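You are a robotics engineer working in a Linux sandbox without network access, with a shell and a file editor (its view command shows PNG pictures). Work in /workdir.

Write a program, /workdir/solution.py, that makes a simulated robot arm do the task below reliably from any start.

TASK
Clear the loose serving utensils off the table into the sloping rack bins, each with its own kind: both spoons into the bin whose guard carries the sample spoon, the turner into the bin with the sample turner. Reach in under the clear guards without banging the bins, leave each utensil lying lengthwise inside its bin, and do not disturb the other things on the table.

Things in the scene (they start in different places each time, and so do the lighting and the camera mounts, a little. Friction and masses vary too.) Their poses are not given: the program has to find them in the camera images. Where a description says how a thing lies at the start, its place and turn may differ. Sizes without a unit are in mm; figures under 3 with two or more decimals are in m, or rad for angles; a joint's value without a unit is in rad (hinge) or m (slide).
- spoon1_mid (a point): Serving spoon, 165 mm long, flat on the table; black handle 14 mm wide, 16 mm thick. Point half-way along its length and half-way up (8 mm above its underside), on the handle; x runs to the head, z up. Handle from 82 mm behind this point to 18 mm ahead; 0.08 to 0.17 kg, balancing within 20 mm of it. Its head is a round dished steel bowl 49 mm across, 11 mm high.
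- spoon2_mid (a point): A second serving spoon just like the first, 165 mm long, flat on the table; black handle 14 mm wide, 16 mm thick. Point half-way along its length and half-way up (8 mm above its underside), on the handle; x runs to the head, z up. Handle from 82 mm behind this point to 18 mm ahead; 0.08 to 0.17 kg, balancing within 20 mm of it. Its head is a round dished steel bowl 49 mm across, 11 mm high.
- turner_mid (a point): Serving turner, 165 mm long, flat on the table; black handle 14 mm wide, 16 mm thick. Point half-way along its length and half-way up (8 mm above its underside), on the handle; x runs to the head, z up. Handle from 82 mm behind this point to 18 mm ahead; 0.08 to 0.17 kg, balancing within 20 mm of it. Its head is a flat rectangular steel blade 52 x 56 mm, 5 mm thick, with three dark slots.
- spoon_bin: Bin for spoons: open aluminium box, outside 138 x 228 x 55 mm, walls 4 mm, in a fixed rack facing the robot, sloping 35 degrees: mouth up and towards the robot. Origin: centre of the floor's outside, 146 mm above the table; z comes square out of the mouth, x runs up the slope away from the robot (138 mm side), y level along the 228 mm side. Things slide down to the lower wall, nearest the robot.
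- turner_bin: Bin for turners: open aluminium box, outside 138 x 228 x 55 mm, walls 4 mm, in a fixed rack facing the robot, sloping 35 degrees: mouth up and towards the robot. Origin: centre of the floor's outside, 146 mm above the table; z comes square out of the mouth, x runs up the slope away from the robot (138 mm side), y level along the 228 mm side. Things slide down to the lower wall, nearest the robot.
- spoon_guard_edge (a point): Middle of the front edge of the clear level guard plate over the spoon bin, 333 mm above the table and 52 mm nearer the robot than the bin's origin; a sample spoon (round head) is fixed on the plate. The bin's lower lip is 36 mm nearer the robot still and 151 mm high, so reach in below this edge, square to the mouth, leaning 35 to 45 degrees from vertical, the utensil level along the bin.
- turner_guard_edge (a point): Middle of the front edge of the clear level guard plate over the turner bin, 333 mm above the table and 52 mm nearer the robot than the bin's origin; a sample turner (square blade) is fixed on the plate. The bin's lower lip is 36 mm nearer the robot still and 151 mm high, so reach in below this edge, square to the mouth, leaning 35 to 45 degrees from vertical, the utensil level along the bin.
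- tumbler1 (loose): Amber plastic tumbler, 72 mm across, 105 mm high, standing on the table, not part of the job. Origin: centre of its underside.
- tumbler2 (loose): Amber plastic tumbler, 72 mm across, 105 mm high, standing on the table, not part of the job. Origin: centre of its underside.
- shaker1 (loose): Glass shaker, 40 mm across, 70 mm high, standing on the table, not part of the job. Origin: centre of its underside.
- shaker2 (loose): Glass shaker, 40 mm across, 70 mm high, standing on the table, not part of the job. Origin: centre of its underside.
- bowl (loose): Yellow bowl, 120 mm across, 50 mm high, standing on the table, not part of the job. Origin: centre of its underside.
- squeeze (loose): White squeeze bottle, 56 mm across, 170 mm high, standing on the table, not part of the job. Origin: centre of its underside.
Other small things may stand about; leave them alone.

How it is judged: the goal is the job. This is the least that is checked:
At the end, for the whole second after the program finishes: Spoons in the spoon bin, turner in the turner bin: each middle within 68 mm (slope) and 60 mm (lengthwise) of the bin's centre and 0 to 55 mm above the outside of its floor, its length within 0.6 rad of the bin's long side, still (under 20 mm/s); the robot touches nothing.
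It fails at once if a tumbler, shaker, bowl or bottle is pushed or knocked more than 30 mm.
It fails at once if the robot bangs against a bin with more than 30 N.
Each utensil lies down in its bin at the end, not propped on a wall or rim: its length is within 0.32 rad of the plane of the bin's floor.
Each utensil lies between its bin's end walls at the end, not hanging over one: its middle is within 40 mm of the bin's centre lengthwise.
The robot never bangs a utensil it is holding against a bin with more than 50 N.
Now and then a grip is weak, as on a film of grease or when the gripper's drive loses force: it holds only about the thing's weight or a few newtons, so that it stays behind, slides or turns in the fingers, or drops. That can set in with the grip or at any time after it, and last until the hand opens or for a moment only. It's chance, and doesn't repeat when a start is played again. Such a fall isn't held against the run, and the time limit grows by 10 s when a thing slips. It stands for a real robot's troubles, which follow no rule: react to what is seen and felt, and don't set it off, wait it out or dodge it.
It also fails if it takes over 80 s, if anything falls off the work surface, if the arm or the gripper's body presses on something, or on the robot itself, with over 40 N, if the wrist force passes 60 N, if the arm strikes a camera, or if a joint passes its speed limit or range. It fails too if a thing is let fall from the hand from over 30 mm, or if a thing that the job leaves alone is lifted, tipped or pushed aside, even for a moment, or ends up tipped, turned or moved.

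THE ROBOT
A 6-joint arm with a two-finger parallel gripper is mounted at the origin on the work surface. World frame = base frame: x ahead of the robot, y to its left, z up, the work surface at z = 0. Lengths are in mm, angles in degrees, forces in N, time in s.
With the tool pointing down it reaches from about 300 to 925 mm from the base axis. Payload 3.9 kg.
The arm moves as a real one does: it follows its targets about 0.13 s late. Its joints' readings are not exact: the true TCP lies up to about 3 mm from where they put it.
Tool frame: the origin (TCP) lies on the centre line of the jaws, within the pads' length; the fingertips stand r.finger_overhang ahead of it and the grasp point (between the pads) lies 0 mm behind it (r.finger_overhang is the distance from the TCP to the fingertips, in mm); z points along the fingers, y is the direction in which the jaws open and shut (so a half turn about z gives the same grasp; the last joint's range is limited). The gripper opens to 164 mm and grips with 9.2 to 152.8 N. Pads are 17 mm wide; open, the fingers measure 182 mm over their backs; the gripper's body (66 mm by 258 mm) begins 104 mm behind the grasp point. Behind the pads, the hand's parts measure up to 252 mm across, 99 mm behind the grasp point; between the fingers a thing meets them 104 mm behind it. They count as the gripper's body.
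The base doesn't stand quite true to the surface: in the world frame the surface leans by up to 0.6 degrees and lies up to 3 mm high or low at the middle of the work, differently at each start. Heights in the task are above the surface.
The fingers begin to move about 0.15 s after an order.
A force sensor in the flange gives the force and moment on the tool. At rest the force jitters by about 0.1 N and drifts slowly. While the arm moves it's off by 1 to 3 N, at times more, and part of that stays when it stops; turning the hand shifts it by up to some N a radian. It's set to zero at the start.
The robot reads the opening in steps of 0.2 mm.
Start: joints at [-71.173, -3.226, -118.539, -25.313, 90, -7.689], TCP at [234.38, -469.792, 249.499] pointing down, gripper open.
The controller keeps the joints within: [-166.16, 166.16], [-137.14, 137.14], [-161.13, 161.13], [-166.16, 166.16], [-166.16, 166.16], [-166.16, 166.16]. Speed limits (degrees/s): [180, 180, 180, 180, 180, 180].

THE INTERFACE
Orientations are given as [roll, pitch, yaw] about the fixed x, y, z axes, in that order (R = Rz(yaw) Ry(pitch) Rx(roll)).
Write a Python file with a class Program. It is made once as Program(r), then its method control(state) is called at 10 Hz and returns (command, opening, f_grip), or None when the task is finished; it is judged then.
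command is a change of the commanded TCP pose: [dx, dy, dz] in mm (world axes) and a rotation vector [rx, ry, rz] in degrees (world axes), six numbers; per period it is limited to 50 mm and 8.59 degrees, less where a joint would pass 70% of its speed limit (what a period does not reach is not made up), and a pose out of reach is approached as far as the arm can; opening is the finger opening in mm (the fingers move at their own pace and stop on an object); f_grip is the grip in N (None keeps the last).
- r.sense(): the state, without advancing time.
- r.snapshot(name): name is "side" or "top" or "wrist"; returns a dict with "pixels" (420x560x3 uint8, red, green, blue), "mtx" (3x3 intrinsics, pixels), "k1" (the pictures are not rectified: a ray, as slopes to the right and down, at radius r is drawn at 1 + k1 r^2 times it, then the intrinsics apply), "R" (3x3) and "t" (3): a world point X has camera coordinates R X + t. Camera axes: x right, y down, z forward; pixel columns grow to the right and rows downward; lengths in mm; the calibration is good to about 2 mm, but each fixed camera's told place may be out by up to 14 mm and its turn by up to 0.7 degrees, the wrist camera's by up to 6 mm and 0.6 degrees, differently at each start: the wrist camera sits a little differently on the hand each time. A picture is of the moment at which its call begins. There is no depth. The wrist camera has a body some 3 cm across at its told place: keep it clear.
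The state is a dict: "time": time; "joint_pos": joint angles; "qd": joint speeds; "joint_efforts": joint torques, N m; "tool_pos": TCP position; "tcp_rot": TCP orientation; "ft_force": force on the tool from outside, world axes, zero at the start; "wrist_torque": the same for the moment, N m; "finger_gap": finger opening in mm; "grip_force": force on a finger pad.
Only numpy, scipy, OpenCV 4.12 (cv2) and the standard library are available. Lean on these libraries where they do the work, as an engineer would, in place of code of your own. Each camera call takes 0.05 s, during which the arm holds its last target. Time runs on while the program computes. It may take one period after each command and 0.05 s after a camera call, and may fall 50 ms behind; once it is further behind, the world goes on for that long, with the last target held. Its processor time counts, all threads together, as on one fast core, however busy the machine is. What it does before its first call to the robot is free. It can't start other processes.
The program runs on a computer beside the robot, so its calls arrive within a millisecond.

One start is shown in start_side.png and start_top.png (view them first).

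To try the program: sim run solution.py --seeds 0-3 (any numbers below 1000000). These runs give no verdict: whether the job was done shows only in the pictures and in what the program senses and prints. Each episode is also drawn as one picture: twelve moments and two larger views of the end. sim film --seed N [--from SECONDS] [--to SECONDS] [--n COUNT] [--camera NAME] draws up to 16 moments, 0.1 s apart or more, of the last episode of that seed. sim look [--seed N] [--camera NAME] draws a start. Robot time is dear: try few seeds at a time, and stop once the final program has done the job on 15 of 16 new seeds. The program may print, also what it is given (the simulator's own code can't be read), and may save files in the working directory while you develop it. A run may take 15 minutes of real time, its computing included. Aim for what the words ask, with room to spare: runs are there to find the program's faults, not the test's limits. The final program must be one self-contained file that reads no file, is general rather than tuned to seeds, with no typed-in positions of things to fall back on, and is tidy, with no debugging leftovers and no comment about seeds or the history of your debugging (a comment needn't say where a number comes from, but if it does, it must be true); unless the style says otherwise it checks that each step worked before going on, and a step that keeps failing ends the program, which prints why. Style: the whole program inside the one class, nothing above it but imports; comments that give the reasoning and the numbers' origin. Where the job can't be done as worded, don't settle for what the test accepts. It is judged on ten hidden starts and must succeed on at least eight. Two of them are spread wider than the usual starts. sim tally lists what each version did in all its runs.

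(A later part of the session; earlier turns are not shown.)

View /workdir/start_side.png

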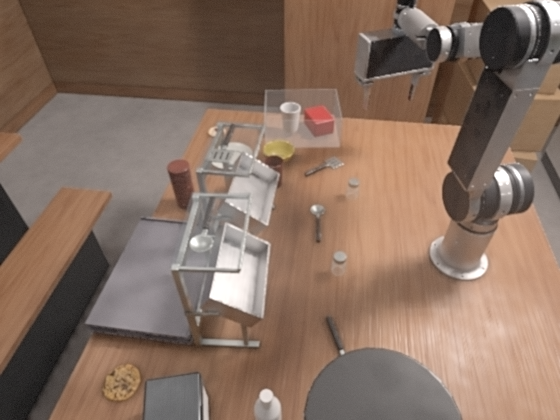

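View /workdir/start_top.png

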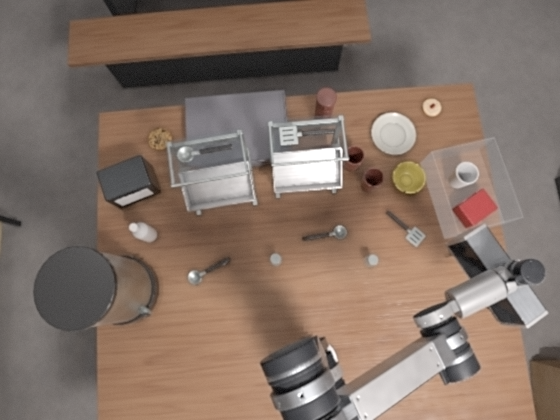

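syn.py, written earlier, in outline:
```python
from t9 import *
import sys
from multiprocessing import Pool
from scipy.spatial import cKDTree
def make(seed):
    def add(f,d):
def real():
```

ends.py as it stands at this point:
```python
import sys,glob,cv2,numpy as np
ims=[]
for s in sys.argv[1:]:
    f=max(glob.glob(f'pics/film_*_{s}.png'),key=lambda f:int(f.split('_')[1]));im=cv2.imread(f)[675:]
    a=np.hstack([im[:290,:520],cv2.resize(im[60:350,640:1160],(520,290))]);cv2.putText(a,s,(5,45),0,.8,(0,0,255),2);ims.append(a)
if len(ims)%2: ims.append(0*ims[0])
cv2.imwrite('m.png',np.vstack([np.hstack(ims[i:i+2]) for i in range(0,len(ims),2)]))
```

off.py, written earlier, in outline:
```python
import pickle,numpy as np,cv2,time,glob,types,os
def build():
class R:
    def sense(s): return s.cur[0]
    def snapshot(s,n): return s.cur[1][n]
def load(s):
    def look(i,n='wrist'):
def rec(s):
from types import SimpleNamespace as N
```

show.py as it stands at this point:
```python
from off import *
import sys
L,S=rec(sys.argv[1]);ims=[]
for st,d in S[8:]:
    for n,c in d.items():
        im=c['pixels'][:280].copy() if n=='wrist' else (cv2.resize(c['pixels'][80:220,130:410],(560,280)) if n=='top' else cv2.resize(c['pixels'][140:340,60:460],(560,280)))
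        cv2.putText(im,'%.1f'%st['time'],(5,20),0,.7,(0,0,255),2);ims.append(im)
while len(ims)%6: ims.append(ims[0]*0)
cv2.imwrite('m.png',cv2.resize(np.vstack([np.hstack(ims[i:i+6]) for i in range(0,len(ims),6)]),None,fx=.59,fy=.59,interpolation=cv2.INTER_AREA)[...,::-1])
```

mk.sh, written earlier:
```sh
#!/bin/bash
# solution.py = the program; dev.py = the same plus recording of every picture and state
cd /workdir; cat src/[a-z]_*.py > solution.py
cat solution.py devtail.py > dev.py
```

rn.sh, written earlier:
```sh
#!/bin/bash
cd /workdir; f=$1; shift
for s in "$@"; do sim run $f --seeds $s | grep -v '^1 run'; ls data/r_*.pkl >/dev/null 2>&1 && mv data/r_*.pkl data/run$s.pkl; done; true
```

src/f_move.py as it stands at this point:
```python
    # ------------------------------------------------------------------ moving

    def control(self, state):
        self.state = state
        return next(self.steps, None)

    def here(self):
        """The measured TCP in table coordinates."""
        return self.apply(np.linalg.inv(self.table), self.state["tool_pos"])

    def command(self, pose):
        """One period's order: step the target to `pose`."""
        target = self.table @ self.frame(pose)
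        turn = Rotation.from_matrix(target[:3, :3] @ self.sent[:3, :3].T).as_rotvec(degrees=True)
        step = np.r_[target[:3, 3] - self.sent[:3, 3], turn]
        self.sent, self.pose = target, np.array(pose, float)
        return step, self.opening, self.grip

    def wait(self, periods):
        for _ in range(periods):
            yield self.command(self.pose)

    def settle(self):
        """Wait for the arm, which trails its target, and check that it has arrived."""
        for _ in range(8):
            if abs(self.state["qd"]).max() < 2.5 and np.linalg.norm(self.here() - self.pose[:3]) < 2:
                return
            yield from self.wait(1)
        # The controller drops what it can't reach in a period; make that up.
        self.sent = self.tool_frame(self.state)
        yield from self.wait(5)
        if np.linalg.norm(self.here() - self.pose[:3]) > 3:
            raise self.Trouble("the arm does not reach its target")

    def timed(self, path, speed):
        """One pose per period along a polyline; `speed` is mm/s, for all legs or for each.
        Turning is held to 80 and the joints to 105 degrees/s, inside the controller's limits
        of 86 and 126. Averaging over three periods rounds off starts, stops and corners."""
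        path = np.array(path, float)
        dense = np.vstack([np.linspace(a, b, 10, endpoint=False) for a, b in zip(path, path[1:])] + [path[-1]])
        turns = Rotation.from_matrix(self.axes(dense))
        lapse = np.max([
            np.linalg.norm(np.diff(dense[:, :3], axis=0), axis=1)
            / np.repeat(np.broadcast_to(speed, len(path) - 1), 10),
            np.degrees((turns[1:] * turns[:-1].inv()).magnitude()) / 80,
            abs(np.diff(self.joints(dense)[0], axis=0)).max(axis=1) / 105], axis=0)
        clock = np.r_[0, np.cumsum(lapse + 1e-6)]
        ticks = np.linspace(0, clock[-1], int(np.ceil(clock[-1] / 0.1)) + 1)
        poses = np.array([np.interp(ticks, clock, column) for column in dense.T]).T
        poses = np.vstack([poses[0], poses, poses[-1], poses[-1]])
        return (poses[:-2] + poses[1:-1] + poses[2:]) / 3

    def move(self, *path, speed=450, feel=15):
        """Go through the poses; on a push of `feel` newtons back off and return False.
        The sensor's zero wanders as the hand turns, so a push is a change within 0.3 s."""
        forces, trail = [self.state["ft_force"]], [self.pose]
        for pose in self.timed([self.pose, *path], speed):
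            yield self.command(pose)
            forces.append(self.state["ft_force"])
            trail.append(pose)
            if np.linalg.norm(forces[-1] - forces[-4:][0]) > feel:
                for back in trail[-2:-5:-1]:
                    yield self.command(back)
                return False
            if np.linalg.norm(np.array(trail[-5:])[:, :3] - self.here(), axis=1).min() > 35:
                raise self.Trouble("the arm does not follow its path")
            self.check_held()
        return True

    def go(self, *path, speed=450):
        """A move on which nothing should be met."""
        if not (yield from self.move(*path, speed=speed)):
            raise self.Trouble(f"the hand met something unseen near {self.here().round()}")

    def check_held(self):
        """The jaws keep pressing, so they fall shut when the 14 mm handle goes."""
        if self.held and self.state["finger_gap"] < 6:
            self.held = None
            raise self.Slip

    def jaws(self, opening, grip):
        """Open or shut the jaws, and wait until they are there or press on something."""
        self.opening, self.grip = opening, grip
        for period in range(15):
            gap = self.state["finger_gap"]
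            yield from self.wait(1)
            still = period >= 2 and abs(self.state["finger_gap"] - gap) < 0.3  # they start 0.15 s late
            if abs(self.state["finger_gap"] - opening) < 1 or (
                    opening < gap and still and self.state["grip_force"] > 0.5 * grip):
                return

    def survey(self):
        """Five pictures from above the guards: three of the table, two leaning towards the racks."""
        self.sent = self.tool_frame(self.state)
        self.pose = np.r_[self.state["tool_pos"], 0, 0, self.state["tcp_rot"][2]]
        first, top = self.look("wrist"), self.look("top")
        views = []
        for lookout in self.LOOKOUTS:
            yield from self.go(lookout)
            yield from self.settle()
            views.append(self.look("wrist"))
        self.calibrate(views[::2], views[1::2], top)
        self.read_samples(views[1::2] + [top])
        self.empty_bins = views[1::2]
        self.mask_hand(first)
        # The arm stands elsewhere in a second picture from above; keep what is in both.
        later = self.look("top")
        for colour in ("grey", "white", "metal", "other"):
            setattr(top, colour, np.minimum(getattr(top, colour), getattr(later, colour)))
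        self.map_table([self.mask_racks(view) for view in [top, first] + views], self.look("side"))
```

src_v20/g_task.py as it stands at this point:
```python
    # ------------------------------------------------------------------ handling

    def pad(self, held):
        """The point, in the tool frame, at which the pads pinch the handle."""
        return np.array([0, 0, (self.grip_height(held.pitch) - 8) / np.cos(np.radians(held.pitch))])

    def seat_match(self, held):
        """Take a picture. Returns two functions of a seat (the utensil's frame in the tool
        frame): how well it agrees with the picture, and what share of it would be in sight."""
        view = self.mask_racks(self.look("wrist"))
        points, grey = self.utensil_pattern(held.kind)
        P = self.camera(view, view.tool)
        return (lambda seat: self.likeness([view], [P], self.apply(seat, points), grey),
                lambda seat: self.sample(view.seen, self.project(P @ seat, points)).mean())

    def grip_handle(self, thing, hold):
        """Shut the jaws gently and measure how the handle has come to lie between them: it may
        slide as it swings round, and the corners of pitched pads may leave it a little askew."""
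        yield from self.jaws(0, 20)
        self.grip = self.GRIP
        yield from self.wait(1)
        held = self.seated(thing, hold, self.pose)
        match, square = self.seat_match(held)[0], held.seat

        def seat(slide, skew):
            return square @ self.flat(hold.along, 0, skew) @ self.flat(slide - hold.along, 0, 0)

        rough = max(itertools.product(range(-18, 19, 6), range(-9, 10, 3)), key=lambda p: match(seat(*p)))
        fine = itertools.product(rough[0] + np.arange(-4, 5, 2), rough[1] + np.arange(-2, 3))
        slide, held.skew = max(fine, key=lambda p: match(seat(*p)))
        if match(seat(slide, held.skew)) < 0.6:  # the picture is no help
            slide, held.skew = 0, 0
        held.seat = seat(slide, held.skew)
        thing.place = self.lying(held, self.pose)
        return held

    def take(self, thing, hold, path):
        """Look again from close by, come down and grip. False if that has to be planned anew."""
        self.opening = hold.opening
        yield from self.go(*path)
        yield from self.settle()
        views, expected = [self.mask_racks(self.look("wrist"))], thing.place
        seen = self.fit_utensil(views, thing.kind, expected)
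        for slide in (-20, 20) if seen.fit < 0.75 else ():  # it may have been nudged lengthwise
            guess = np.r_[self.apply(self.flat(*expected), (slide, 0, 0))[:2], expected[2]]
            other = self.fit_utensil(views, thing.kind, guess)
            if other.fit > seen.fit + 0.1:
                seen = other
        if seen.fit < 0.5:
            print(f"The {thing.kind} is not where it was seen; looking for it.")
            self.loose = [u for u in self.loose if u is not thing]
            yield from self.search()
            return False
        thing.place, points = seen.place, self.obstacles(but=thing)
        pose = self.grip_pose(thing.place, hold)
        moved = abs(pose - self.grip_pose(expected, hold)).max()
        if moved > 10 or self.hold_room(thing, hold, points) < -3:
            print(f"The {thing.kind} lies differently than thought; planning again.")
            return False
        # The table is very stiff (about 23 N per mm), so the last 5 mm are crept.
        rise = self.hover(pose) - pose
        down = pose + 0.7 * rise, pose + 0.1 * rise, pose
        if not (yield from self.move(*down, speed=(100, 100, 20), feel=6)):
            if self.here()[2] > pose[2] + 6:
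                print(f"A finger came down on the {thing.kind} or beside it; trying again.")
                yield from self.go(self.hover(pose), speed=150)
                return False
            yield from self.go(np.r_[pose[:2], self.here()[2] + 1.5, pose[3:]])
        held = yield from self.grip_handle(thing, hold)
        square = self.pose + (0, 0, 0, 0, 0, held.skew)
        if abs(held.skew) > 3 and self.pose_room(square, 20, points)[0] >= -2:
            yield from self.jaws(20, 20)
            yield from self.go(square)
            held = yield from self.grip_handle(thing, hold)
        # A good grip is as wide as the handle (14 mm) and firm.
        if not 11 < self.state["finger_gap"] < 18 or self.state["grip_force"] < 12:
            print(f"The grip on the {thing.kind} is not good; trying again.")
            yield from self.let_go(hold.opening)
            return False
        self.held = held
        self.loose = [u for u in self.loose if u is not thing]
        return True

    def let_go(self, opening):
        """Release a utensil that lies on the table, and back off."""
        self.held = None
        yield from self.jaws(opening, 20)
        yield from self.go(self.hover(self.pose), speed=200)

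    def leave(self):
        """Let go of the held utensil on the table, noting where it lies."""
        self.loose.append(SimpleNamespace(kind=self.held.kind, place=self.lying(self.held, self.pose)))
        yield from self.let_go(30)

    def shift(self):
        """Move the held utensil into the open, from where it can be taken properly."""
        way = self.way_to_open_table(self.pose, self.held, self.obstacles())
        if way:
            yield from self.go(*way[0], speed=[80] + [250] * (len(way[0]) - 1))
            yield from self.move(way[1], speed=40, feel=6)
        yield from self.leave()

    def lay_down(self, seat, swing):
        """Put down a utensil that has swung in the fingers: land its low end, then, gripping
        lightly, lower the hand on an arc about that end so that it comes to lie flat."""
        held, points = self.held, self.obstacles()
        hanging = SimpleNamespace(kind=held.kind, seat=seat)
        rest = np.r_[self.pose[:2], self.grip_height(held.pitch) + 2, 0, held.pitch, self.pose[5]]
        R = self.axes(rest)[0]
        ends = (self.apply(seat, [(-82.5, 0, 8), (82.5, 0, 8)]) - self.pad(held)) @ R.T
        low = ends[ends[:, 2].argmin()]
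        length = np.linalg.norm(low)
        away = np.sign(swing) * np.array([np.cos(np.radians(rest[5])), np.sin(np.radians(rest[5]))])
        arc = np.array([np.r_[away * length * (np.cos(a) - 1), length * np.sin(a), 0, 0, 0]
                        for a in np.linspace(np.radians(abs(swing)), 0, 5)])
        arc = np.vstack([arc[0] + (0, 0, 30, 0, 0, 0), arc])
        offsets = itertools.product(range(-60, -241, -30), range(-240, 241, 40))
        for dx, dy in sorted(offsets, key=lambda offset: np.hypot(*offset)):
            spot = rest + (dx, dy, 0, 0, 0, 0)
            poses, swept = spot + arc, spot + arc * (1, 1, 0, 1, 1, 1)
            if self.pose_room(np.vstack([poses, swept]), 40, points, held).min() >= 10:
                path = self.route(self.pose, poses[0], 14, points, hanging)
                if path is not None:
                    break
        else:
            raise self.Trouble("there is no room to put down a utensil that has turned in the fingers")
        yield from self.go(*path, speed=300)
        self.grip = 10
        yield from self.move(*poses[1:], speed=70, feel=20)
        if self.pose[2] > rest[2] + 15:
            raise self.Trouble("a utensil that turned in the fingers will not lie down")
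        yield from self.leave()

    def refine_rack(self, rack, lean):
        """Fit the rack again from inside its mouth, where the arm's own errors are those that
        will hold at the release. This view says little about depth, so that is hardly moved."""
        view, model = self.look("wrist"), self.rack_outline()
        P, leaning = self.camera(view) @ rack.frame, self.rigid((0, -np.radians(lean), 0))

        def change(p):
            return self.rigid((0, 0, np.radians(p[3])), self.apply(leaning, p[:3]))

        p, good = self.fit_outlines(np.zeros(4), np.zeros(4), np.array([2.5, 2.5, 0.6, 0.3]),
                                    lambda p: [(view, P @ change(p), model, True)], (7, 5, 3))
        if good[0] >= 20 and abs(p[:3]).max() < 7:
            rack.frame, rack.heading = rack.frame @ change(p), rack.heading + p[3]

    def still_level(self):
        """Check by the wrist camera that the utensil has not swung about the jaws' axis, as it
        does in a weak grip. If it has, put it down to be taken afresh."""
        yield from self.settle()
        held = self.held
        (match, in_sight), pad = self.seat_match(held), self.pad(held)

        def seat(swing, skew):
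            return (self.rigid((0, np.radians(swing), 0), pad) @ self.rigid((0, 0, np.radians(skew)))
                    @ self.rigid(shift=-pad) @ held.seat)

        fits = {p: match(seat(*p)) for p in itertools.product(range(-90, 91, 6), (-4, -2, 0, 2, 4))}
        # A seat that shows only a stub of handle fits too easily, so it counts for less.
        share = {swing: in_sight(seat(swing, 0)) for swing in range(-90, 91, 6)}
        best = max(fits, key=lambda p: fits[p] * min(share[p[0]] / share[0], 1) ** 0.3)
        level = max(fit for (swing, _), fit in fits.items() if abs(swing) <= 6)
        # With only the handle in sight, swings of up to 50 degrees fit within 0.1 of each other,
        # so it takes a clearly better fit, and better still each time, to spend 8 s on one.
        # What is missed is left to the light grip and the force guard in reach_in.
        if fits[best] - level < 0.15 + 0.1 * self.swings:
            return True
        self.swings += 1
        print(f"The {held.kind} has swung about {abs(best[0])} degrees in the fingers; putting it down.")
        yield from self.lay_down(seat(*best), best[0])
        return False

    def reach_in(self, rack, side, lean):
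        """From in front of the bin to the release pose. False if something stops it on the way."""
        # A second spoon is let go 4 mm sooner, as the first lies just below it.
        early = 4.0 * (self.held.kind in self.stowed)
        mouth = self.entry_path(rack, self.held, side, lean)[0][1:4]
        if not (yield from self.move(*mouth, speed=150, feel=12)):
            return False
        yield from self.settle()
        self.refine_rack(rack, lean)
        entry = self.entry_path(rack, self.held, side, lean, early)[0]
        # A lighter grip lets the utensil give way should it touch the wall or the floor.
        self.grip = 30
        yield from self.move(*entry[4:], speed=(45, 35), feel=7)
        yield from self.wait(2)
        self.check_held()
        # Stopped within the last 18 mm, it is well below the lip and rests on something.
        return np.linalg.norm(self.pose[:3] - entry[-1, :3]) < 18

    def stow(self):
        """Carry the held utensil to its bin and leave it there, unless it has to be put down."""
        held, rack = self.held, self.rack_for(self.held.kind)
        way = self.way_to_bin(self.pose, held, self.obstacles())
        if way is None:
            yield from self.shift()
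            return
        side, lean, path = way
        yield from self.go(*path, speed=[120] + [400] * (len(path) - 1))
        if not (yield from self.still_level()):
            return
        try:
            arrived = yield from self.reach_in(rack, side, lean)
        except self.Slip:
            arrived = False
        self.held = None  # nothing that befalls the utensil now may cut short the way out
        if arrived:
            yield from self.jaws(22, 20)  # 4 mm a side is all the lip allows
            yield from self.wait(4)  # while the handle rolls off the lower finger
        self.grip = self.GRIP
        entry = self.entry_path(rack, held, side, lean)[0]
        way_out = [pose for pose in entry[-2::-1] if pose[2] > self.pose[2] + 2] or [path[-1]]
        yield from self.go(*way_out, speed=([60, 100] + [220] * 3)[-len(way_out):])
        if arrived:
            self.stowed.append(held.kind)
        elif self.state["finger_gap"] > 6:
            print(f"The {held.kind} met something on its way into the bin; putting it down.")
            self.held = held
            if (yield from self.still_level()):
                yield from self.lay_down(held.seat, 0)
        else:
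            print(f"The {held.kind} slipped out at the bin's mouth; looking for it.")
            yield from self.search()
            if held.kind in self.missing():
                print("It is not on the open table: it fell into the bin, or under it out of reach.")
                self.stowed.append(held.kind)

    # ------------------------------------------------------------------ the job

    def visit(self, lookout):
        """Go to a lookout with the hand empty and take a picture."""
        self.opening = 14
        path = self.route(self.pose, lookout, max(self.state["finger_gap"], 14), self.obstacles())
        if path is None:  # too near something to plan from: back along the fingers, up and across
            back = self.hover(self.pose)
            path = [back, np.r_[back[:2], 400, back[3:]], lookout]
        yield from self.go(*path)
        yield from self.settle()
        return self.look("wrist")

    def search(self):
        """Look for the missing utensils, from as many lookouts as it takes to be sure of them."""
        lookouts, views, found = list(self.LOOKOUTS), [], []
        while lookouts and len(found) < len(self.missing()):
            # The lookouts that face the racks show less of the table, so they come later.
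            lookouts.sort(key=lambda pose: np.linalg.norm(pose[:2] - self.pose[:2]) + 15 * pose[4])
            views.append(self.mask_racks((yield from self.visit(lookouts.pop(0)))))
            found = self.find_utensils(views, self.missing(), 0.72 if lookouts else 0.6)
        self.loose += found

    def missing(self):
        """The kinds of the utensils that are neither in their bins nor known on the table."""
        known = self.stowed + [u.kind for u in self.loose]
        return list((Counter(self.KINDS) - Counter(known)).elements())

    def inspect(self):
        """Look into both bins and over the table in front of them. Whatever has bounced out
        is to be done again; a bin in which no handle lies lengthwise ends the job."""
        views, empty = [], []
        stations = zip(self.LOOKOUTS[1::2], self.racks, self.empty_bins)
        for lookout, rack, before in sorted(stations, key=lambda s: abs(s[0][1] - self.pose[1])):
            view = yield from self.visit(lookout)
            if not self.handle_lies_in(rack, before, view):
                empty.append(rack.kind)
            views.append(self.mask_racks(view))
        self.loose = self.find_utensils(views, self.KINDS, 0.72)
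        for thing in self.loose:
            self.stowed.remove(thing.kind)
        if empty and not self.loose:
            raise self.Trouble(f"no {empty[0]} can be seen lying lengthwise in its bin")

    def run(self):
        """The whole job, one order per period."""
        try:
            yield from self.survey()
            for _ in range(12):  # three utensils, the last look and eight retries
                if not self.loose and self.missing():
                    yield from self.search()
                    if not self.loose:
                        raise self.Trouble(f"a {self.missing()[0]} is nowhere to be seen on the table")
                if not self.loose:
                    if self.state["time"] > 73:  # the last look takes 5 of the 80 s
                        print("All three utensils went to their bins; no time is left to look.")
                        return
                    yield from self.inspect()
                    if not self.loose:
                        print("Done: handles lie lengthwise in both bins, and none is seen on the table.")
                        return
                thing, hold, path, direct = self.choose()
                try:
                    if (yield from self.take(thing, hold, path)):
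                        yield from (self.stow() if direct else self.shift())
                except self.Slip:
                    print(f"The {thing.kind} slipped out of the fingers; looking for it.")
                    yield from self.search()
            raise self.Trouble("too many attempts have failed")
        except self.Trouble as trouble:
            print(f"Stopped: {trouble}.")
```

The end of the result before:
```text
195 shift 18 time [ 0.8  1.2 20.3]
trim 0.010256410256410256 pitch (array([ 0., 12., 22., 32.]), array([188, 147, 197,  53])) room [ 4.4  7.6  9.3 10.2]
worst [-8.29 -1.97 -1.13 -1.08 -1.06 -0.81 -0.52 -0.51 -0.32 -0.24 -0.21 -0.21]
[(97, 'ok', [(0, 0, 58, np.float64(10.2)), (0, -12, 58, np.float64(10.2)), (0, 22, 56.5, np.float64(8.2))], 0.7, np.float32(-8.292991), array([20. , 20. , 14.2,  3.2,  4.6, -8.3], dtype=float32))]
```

```bash
cd /workdir && cat > dg5.py <<'E'
from syn import *
p=make(97);p.fetch=lambda *a:a
for k in range(3):
    th,h,path,direct=p.choose();pose=p.grip_pose(th.place,h);held=p.seated(th,h,pose);p.loose=[u for u in p.loose if u is not th]
    side,lean,path=p.way_to_bin(pose,held,p.obstacles());p.pose=path[-1]
print(vars(h),pose,path)
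T=p.along(p.timed([pose,*path],[120]+[400]*(len(path)-1)),6)[:22];print(np.c_[T,p.pose_room(T,14,p.obstacles(),held),p.pose_room(T,14,p.obstacles())])
print(p.pose_room(p.along([pose,*path],6)[:22],14,p.obstacles(),held))
E
python3 dg5.py
```

```text
{'along': 2, 'twist': 0, 'flip': 180, 'pitch': 22, 'opening': np.float64(28.0), 'cost': np.float64(3.0160471644428988)} [442.11 386.54  15.88   0.    22.    54.99] [[442.11 386.54  40.88   0.    22.    54.99]
 [442.11 386.54 200.     0.    22.    54.99]
 [482.63   4.93 276.73  -8.    22.    88.92]]
[[442.11 386.54  19.84   0.    22.    54.99  -8.29  20.  ]
 [442.11 386.54  23.81   0.    22.    54.99  -8.29  20.  ]
 [442.11 386.54  27.77   0.    22.    54.99  -7.54  20.  ]
 [442.11 386.54  32.81   0.    22.    54.99  -7.14  20.  ]
 [442.11 386.54  37.85   0.    22.    54.99  -8.29  20.  ]
 [442.11 386.54  42.89   0.    22.    54.99  -8.29  20.  ]
 [442.11 386.54  47.93   0.    22.    54.99  -8.29  20.  ]
 [442.11 386.54  53.82   0.    22.    54.99  -8.29  20.  ]
 [442.11 386.54  59.7    0.    22.    54.99  -6.58  20.  ]
 [442.11 386.54  65.58   0.    22.    54.99  -8.11  20.  ]
 [442.11 386.54  71.46   0.    22.    54.99  -8.29  20.  ]
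 [442.11 386.54  77.34   0.    22.    54.99  -8.29  20.  ]
 [442.11 386.54  82.87   0.    22.    54.99  -8.29  20.  ]
 [442.11 386.54  88.39   0.    22.    54.99  -7.12  20.  ]
 [442.11 386.54  93.91   0.    22.    54.99  -7.72  20.  ]
 [442.11 386.54  99.43   0.    22.    54.99  -8.29  20.  ]
 [442.11 386.54 104.95   0.    22.    54.99  -8.29  20.  ]
 [442.11 386.54 110.48   0.    22.    54.99  -8.29  20.  ]
 [442.11 386.54 116.     0.    22.    54.99  -7.92  20.  ]
 [442.11 386.54 121.66   0.    22.    54.99  -6.88  20.  ]
 [442.11 386.54 127.32   0.    22.    54.99  -8.29  20.  ]
 [442.11 386.54 132.97   0.    22.    54.99  -8.29  20.  ]]
[-8.29 -8.29 -8.09 -6.15 -8.13 -8.29 -8.29 -8.29 -7.14 -7.83 -8.29 -8.29 -8.29 -7.28 -7.73 -8.29 -8.29 -8.29 -7.42 -7.61 -8.29 -8.29]
```

```bash
cd /workdir && ./mk.sh; python3 -m py_compile solution.py; sim run solution.py --seeds 812 | grep -v drawn; sim run solution.py --seeds 807 | grep -v drawn
```

```text
seed 812: ran (73.63 s, 6.13 s of it while the program computed)
  peaks (forces smoothed over 0.04 s; joint_speed as a share of its limit): {'wrist_N': 8.61, 'joint_speed': 0.59}
  printed:
    There is no room to grip the spoon; raking it clear.
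    Done: handles lie lengthwise in both bins, and none is seen on the table.
1 run
seed 807: ran (55.21 s, 2.26 s of it while the program computed)
  peaks (forces smoothed over 0.04 s; joint_speed as a share of its limit): {'wrist_N': 9.09, 'joint_speed': 0.58}
  printed:
    Done: handles lie lengthwise in both bins, and none is seen on the table.
1 run
```

```bash
cd /workdir && sim run solution.py --seeds 901-906 | grep -v drawn; python3 ends.py 812 807 901 902 903 904 905 906; sim tally | tail -1
```

View /workdir/m.png

```text
seed 901: ran (52.93 s, 1.78 s of it while the program computed)
  peaks (forces smoothed over 0.04 s; joint_speed as a share of its limit): {'wrist_N': 4.11, 'joint_speed': 0.58}
  printed:
    Done: handles lie lengthwise in both bins, and none is seen on the table.
seed 902: ran (56.33 s, 1.83 s of it while the program computed)
  peaks (forces smoothed over 0.04 s; joint_speed as a share of its limit): {'wrist_N': 4.41, 'joint_speed': 0.58}
  printed:
    Done: handles lie lengthwise in both bins, and none is seen on the table.
seed 903: ran (53.27 s, 1.82 s of it while the program computed)
  peaks (forces smoothed over 0.04 s; joint_speed as a share of its limit): {'wrist_N': 5.37, 'joint_speed': 0.58}
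  printed:
    Done: handles lie lengthwise in both bins, and none is seen on the table.
seed 904: ran (53.51 s, 1.76 s of it while the program computed)
  peaks (forces smoothed over 0.04 s; joint_speed as a share of its limit): {'wrist_N': 4.18, 'joint_speed': 0.58}
  printed:
    Done: handles lie lengthwise in both bins, and none is seen on the table.
seed 905: ran (47.72 s, 1.37 s of it while the program computed)
  peaks (forces smoothed over 0.04 s; joint_speed as a share of its limit): {'wrist_N': 52.61, 'joint_speed': 0.58}
  printed:
    Stopped: the hand met something unseen near [614. -10. 164.].
seed 906: ran (57.93 s, 1.97 s of it while the program computed)
  peaks (forces smoothed over 0.04 s; joint_speed as a share of its limit): {'wrist_N': 4.91, 'joint_speed': 0.58}
  printed:
    The grip on the spoon is not good; trying again.
    Done: handles lie lengthwise in both bins, and none is seen on the table.
6 run
version 28, solution.py as it stands: 8 runs, on seeds 807,812,901-906; peak wrist force 53 N, highest fall 2 mm, largest shift of a thing to be left alone 0 mm
```

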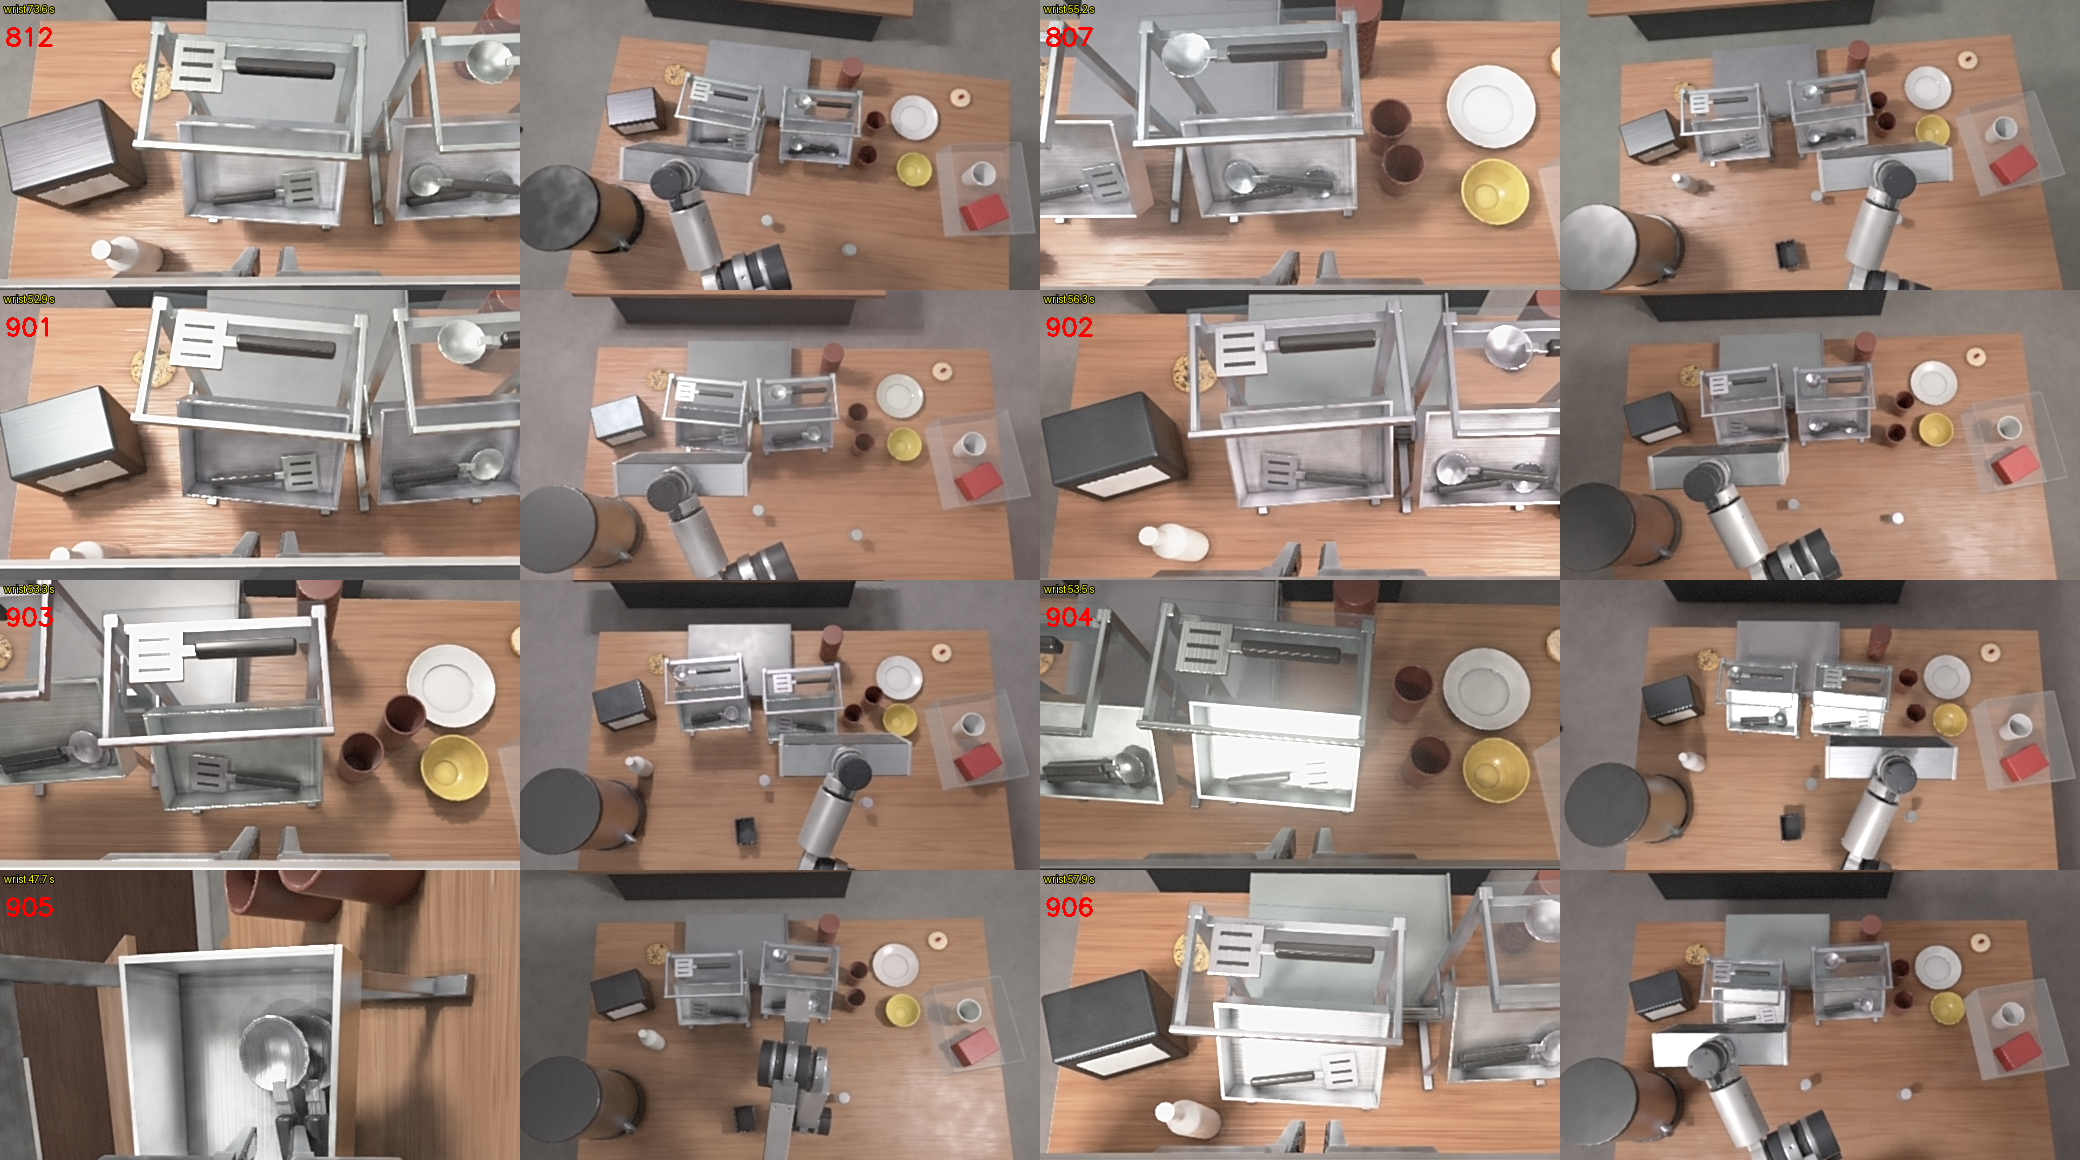

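```bash
cd /workdir && sim film --seed 905 --from 44.6 --to 46.4 --n 16 --camera wrist; ./rn.sh dev.py 905; python3 - <<'E'
from off import *
L,S=rec(905)
for l in L:
    if 41.5<l[0]['time']<47.5: print(round(l[0]['time'],1),l[1],round(l[2]),l[3],l[0]['ft_force'],l[0]['wrist_torque'],l[0]['tool_pos'],round(l[0]['finger_gap'],1),round(l[0]['grip_force'],1),round(l[0]['joint_pos'][3],1))
print(L[-1][8],L[60][8])
E
```

```text
picture: /workdir/pics/part_5_905.png
seed 905: ran (47.85 s, 1.4 s of it while the program computed)
  peaks (forces smoothed over 0.04 s; joint_speed as a share of its limit): {'wrist_N': 52.28, 'joint_speed': 0.58}
  printed:
    Stopped: the hand met something unseen near [614. -10. 164.].
seed 905 drawn, picture: /workdir/pics/film_102_905.png
41.6 [554.15  -5.22 254.92  17.73   0.   -95.41] 0 60 [-0.2   0.2  -1.13] [0.08 0.59 0.01] [527.86  -2.   268.57] 13.5 60.0 -43.0
41.7 [567.76  -6.51 249.86  20.16   0.   -95.41] 0 60 [ 1.08 -0.04 -1.72] [ 0.08  0.69 -0.01] [541.05  -3.33 263.39] 13.5 60.0 -48.9
41.8 [579.64  -7.63 244.95  22.8    0.   -95.41] 0 60 [ 0.5   1.2  -1.74] [0.09 0.79 0.01] [554.59  -4.71 258.21] 13.5 60.0 -55.1
41.9 [587.36  -8.36 240.44  25.89   0.   -95.41] 0 60 [ 0.79  0.07 -1.43] [ 0.11  0.85 -0.01] [567.92  -6.03 253.06] 13.5 60.0 -61.6
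42.0 [590.92  -8.7  236.41  29.35   0.   -95.41] 0 60 [ 2.06  0.97 -1.07] [ 0.11  0.92 -0.  ] [579.85  -7.08 248.01] 13.5 60.0 -68.6
42.1 [592.02  -8.8  232.76  32.93   0.   -95.41] 0 60 [ 3.14  0.58 -2.49] [ 0.11  1.03 -0.01] [588.51  -7.91 243.22] 13.5 60.0 -76.6
42.2 [593.09  -8.91 229.25  36.36   0.   -95.41] 0 60 [ 2.67  0.34 -1.89] [ 0.13  1.22 -0.02] [593.43  -8.34 238.74] 13.5 60.0 -85.7
42.3 [594.    -8.99 225.73  39.71   0.   -95.41] 0 60 [ 2.45  0.58 -1.26] [ 0.14  1.41 -0.01] [595.71  -8.57 234.83] 13.5 60.0 -95.6
42.4 [594.48  -9.04 221.91  43.     0.   -95.41] 0 60 [ 1.88  0.32 -1.03] [ 0.17  1.57 -0.01] [597.02  -8.68 231.25] 13.5 60.0 -105.8
42.5 [594.55  -9.04 217.67  46.32   0.   -95.41] 0 60 [ 2.02  0.81 -1.08] [ 0.18  1.68 -0.01] [597.96  -8.8  227.71] 13.5 60.0 -116.0
42.6 [594.32  -9.02 212.96  49.82   0.   -95.41] 0 60 [ 2.41  0.8  -0.97] [ 0.19  1.8  -0.02] [598.56  -8.89 224.05] 13.5 60.0 -126.3
42.7 [594.17  -9.01 209.71  52.24   0.   -95.41] 0 60 [ 2.74  0.56 -1.38] [ 0.2   1.91 -0.03] [598.77  -8.95 219.96] 13.5 60.0 -136.6
42.8 [594.08  -9.   208.    53.5    0.   -95.41] 0 60 [ 3.18 -0.45 -1.01] [ 0.21  2.06 -0.03] [598.34  -8.97 215.54] 13.5 60.0 -146.4
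42.9 [594.08  -9.   208.    53.5    0.   -95.41] 0 60 [ 2.83  0.79 -2.35] [ 0.23  2.22 -0.02] [597.03  -8.79 211.3 ] 13.5 60.0 -153.6
43.0 [594.08  -9.   208.    53.5    0.   -95.41] 0 60 [ 3.22  0.1  -2.74] [ 0.23  2.29 -0.03] [596.35  -8.75 209.1 ] 13.5 60.0 -157.6
43.1 [594.08  -9.   208.    53.5    0.   -95.41] 0 60 [ 3.08  0.74 -1.92] [ 0.22  2.22 -0.02] [596.08  -8.71 208.55] 13.5 60.0 -158.8
43.2 [594.58  -9.03 206.6   53.5    0.   -95.42] 0 20 [ 3.12  0.53 -1.68] [ 0.22  2.19 -0.03] [596.01  -8.72 208.74] 13.5 60.0 -159.2
43.4 [595.56  -9.09 203.8   53.5    0.   -95.42] 0 20 [ 3.24  0.39 -1.15] [ 0.22  2.16 -0.02] [596.08  -8.81 208.66] 13.9 20.0 -159.3
43.5 [597.05  -9.17 199.59  53.5    0.   -95.42] 0 20 [ 3.43  0.69 -1.33] [ 0.22  2.16 -0.03] [596.5   -8.85 207.41] 13.9 20.0 -159.4
43.5 [598.53  -9.26 195.39  53.5    0.   -95.43] 0 20 [ 3.47  0.76 -0.38] [ 0.23  2.16 -0.02] [597.36  -8.98 204.7 ] 13.9 20.0 -159.7
43.6 [600.01  -9.35 191.19  53.5    0.   -95.43] 0 20 [ 3.01  0.81 -1.28] [ 0.22  2.19 -0.03] [598.64  -9.19 200.86] 13.9 20.0 -160.1
43.8 [601.49  -9.43 186.98  53.5    0.   -95.44] 0 20 [ 3.48  0.09 -1.85] [ 0.22  2.19 -0.02] [600.06  -9.44 196.65] 13.9 20.0 -160.5
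43.9 [602.97  -9.52 182.78  53.5    0.   -95.44] 0 20 [ 2.96  0.45 -1.89] [ 0.22  2.18 -0.03] [601.47  -9.64 192.39] 13.9 20.0 -160.9
44.0 [604.45  -9.6  178.58  53.5    0.   -95.45] 0 20 [ 3.42  0.49 -1.29] [ 0.22  2.18 -0.02] [602.91  -9.66 188.19] 13.9 20.0 -161.3
44.0 [605.93  -9.69 174.37  53.5    0.   -95.45] 0 20 [ 3.29  0.45 -1.36] [ 0.23  2.19 -0.03] [604.35  -9.6  183.98] 13.9 20.0 -161.6
44.1 [607.42  -9.78 170.17  53.5    0.   -95.46] 0 20 [ 3.05  0.47 -1.37] [ 0.23  2.18 -0.03] [605.78  -9.63 179.77] 13.9 20.0 -162.0
44.2 [609.29  -9.92 166.62  53.5    0.   -95.46] 0 20 [ 2.44  0.73 -0.9 ] [ 0.23  2.17 -0.02] [607.23  -9.69 175.57] 13.9 20.0 -162.3
44.4 [611.59 -10.12 163.77  53.5    0.   -95.46] 0 20 [ 3.18  0.26 -0.93] [ 0.23  2.2  -0.02] [608.74  -9.75 171.45] 13.9 20.0 -162.6
44.5 [614.32 -10.38 161.64  53.5    0.   -95.46] 0 20 [ 2.86  0.38 -1.42] [ 0.22  2.21 -0.03] [610.51  -9.9  167.79] 13.9 20.0 -162.7
44.5 [617.08 -10.64 159.56  53.5    0.   -95.46] 0 20 [ 2.52  0.38 -1.46] [ 0.23  2.17 -0.03] [612.7  -10.1  165.21] 13.9 20.0 -162.7
44.6 [618.92 -10.82 158.17  53.5    0.   -95.46] 0 20 [ 2.51  0.65 -1.43] [ 0.23  2.2  -0.02] [615.26 -10.32 162.78] 13.9 20.0 -162.5
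44.8 [619.84 -10.9  157.48  53.5    0.   -95.46] 0 20 [ 3.21  1.06 -1.76] [ 0.22  2.19 -0.02] [617.83 -10.57 160.6 ] 13.9 20.0 -162.1
44.9 [619.84 -10.9  157.48  53.5    0.   -95.46] 0 20 [-1.34  1.33  1.8 ] [ 0.23  2.31 -0.04] [619.75 -10.79 159.13] 13.9 23.0 -161.9
45.0 [619.84 -10.9  157.48  53.5    0.   -95.46] 0 20 [-5.91  1.26  6.08] [ 0.19  2.17 -0.06] [620.78 -10.85 159.08] 13.9 26.1 -161.9
45.0 [619.84 -10.9  157.48  53.5    0.   -95.46] 22 20 [2.2  0.68 2.01] [0.19 1.54 0.05] [621.28 -10.89 158.36] 13.9 22.5 -161.8
45.1 [619.84 -10.9  157.48  53.5    0.   -95.46] 22 20 [2.58 1.08 2.87] [0.19 1.45 0.05] [621.37 -10.9  158.25] 13.9 22.9 -161.8
45.2 [619.84 -10.9  157.48  53.5    0.   -95.46] 22 20 [10.81 -0.62 16.61] [-0.38 -2.97  0.04] [621.65 -10.96 158.88] 16.9 10.1 -161.8
45.4 [619.84 -10.9  157.48  53.5    0.   -95.46] 22 20 [16.19 -0.78 17.82] [-0.48 -4.24  0.09] [622.32 -11.06 160.41] 21.0 11.8 -162.0
45.5 [619.84 -10.9  157.48  53.5    0.   -95.46] 22 20 [16.26 -0.25 17.75] [-0.47 -4.25  0.11] [622.46 -11.07 160.62] 21.7 12.0 -162.0
45.5 [619.84 -10.9  157.48  53.5    0.   -95.46] 22 20 [16.34 -0.61 17.88] [-0.48 -4.26  0.11] [622.47 -11.06 160.68] 21.7 12.0 -162.0
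45.6 [619.84 -10.9  157.48  53.5    0.   -95.46] 22 20 [16.48 -0.54 17.77] [-0.47 -4.26  0.11] [622.48 -11.06 160.64] 21.7 12.0 -162.0
45.8 [618.3  -10.76 158.64  53.5    0.   -95.46] 22 60 [16.32 -0.34 17.44] [-0.47 -4.27  0.11] [622.48 -11.09 160.67] 21.7 12.0 -162.0
45.9 [615.22 -10.46 160.96  53.5    0.   -95.46] 22 60 [15.92 -0.19 13.92] [-0.36 -3.47  0.11] [622.49 -11.08 160.77] 21.7 10.3 -162.0
46.0 [610.92 -10.05 165.67  53.5    0.   -95.46] 22 60 [20.54 -2.57 12.73] [-0.68 -4.05 -0.16] [621.52 -10.91 161.46] 21.7 11.1 -162.1
46.0 [607.1   -9.69 172.28  53.5    0.   -95.46] 22 60 [11.97 -2.45 10.55] [-0.56 -1.94 -0.33] [618.63 -10.58 163.34] 21.7 7.7 -162.3
46.1 [610.92 -10.05 165.67  53.5    0.   -95.46] 22 60 [ 4.17  0.54 -1.89] [0.25 2.07 0.01] [614.13  -9.89 165.2 ] 21.9 0.4 -162.4
46.2 [615.22 -10.46 160.96  53.5    0.   -95.46] 22 60 [2.04 0.24 1.13] [ 0.2   1.86 -0.02] [611.03  -9.43 168.46] 21.9 0.0 -162.4
46.4 [618.3  -10.76 158.64  53.5    0.   -95.46] 22 60 [3.21 0.58 0.12] [ 0.21  1.96 -0.02] [612.15  -9.63 166.4 ] 21.9 0.0 -162.4
46.5 [618.3  -10.76 158.64  53.5    0.   -95.46] 22 60 [-18.2    3.6   19.44] [0.24 1.3  0.11] [615.55 -10.09 163.5 ] 21.9 13.8 -162.4
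[(array([[  1.  ,   0.1 ,   0.  , 663.57],
       [ -0.1 ,   1.  ,   0.  , -13.08],
       [  0.  ,   0.  ,   1.  ,   1.21],
       [  0.  ,   0.  ,   0.  ,   1.  ]]), 'spoon'), (array([[  1.  ,  -0.02,   0.  , 640.78],
       [  0.02,   1.  ,   0.  , 267.7 ],
       [  0.  ,   0.  ,   1.  ,   0.53],
       [  0.  ,   0.  ,   0.  ,   1.  ]]), 'turner')] [(array([[  1.  ,   0.09,   0.  , 663.47],
       [ -0.09,   1.  ,   0.  , -13.63],
       [  0.  ,   0.  ,   1.  ,   0.  ],
       [  0.  ,   0.  ,   0.  ,   1.  ]]), 'spoon'), (array([[  1.  ,  -0.02,   0.  , 640.96],
       [  0.02,   1.  ,   0.  , 265.76],
       [  0.  ,   0.  ,   1.  ,   0.  ],
       [  0.  ,   0.  ,   0.  ,   1.  ]]), 'turner')]
```

```bash
cd /workdir && python3 - <<'E'
def edit(f,*pairs):
    s=open(f).read()
    for a,b in pairs:
        assert s.count(a)==1,(f,a,s.count(a))
        s=s.replace(a,b)
    open(f,'w').write(s)
edit('src/f_move.py',
('''The sensor's zero wanders as the hand turns, so a push is a change within 0.3 s."""''','''The sensor's zero wanders as the hand turns, so a push is a change within 0.3 s,
        unless the force has fallen: that is a contact being left."""'''),
('''            if np.linalg.norm(forces[-1] - forces[-4:][0]) > feel:
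''','''            now, before = forces[-1], forces[-4:][0]
            if np.linalg.norm(now - before) > feel and np.linalg.norm(now) > np.linalg.norm(before):
'''))
edit('src/g_task.py',
('''        # A second spoon is let go 4 mm sooner, as the first lies just below it.
        early = 4.0 *''','''        # A second spoon is let go 10 mm sooner, so that the lower fingertip opens just above
        # the first one's handle, which is 16 mm thick.
        early = 10.0 *'''))
E
./mk.sh; ./rn.sh dev.py 905; python3 show.py 905
```

View /workdir/m.png

```text
seed 905: ran (52.71 s, 1.76 s of it while the program computed)
  peaks (forces smoothed over 0.04 s; joint_speed as a share of its limit): {'wrist_N': 4.11, 'joint_speed': 0.58}
  printed:
    Done: handles lie lengthwise in both bins, and none is seen on the table.
seed 905 drawn, picture: /workdir/pics/film_103_905.png
```

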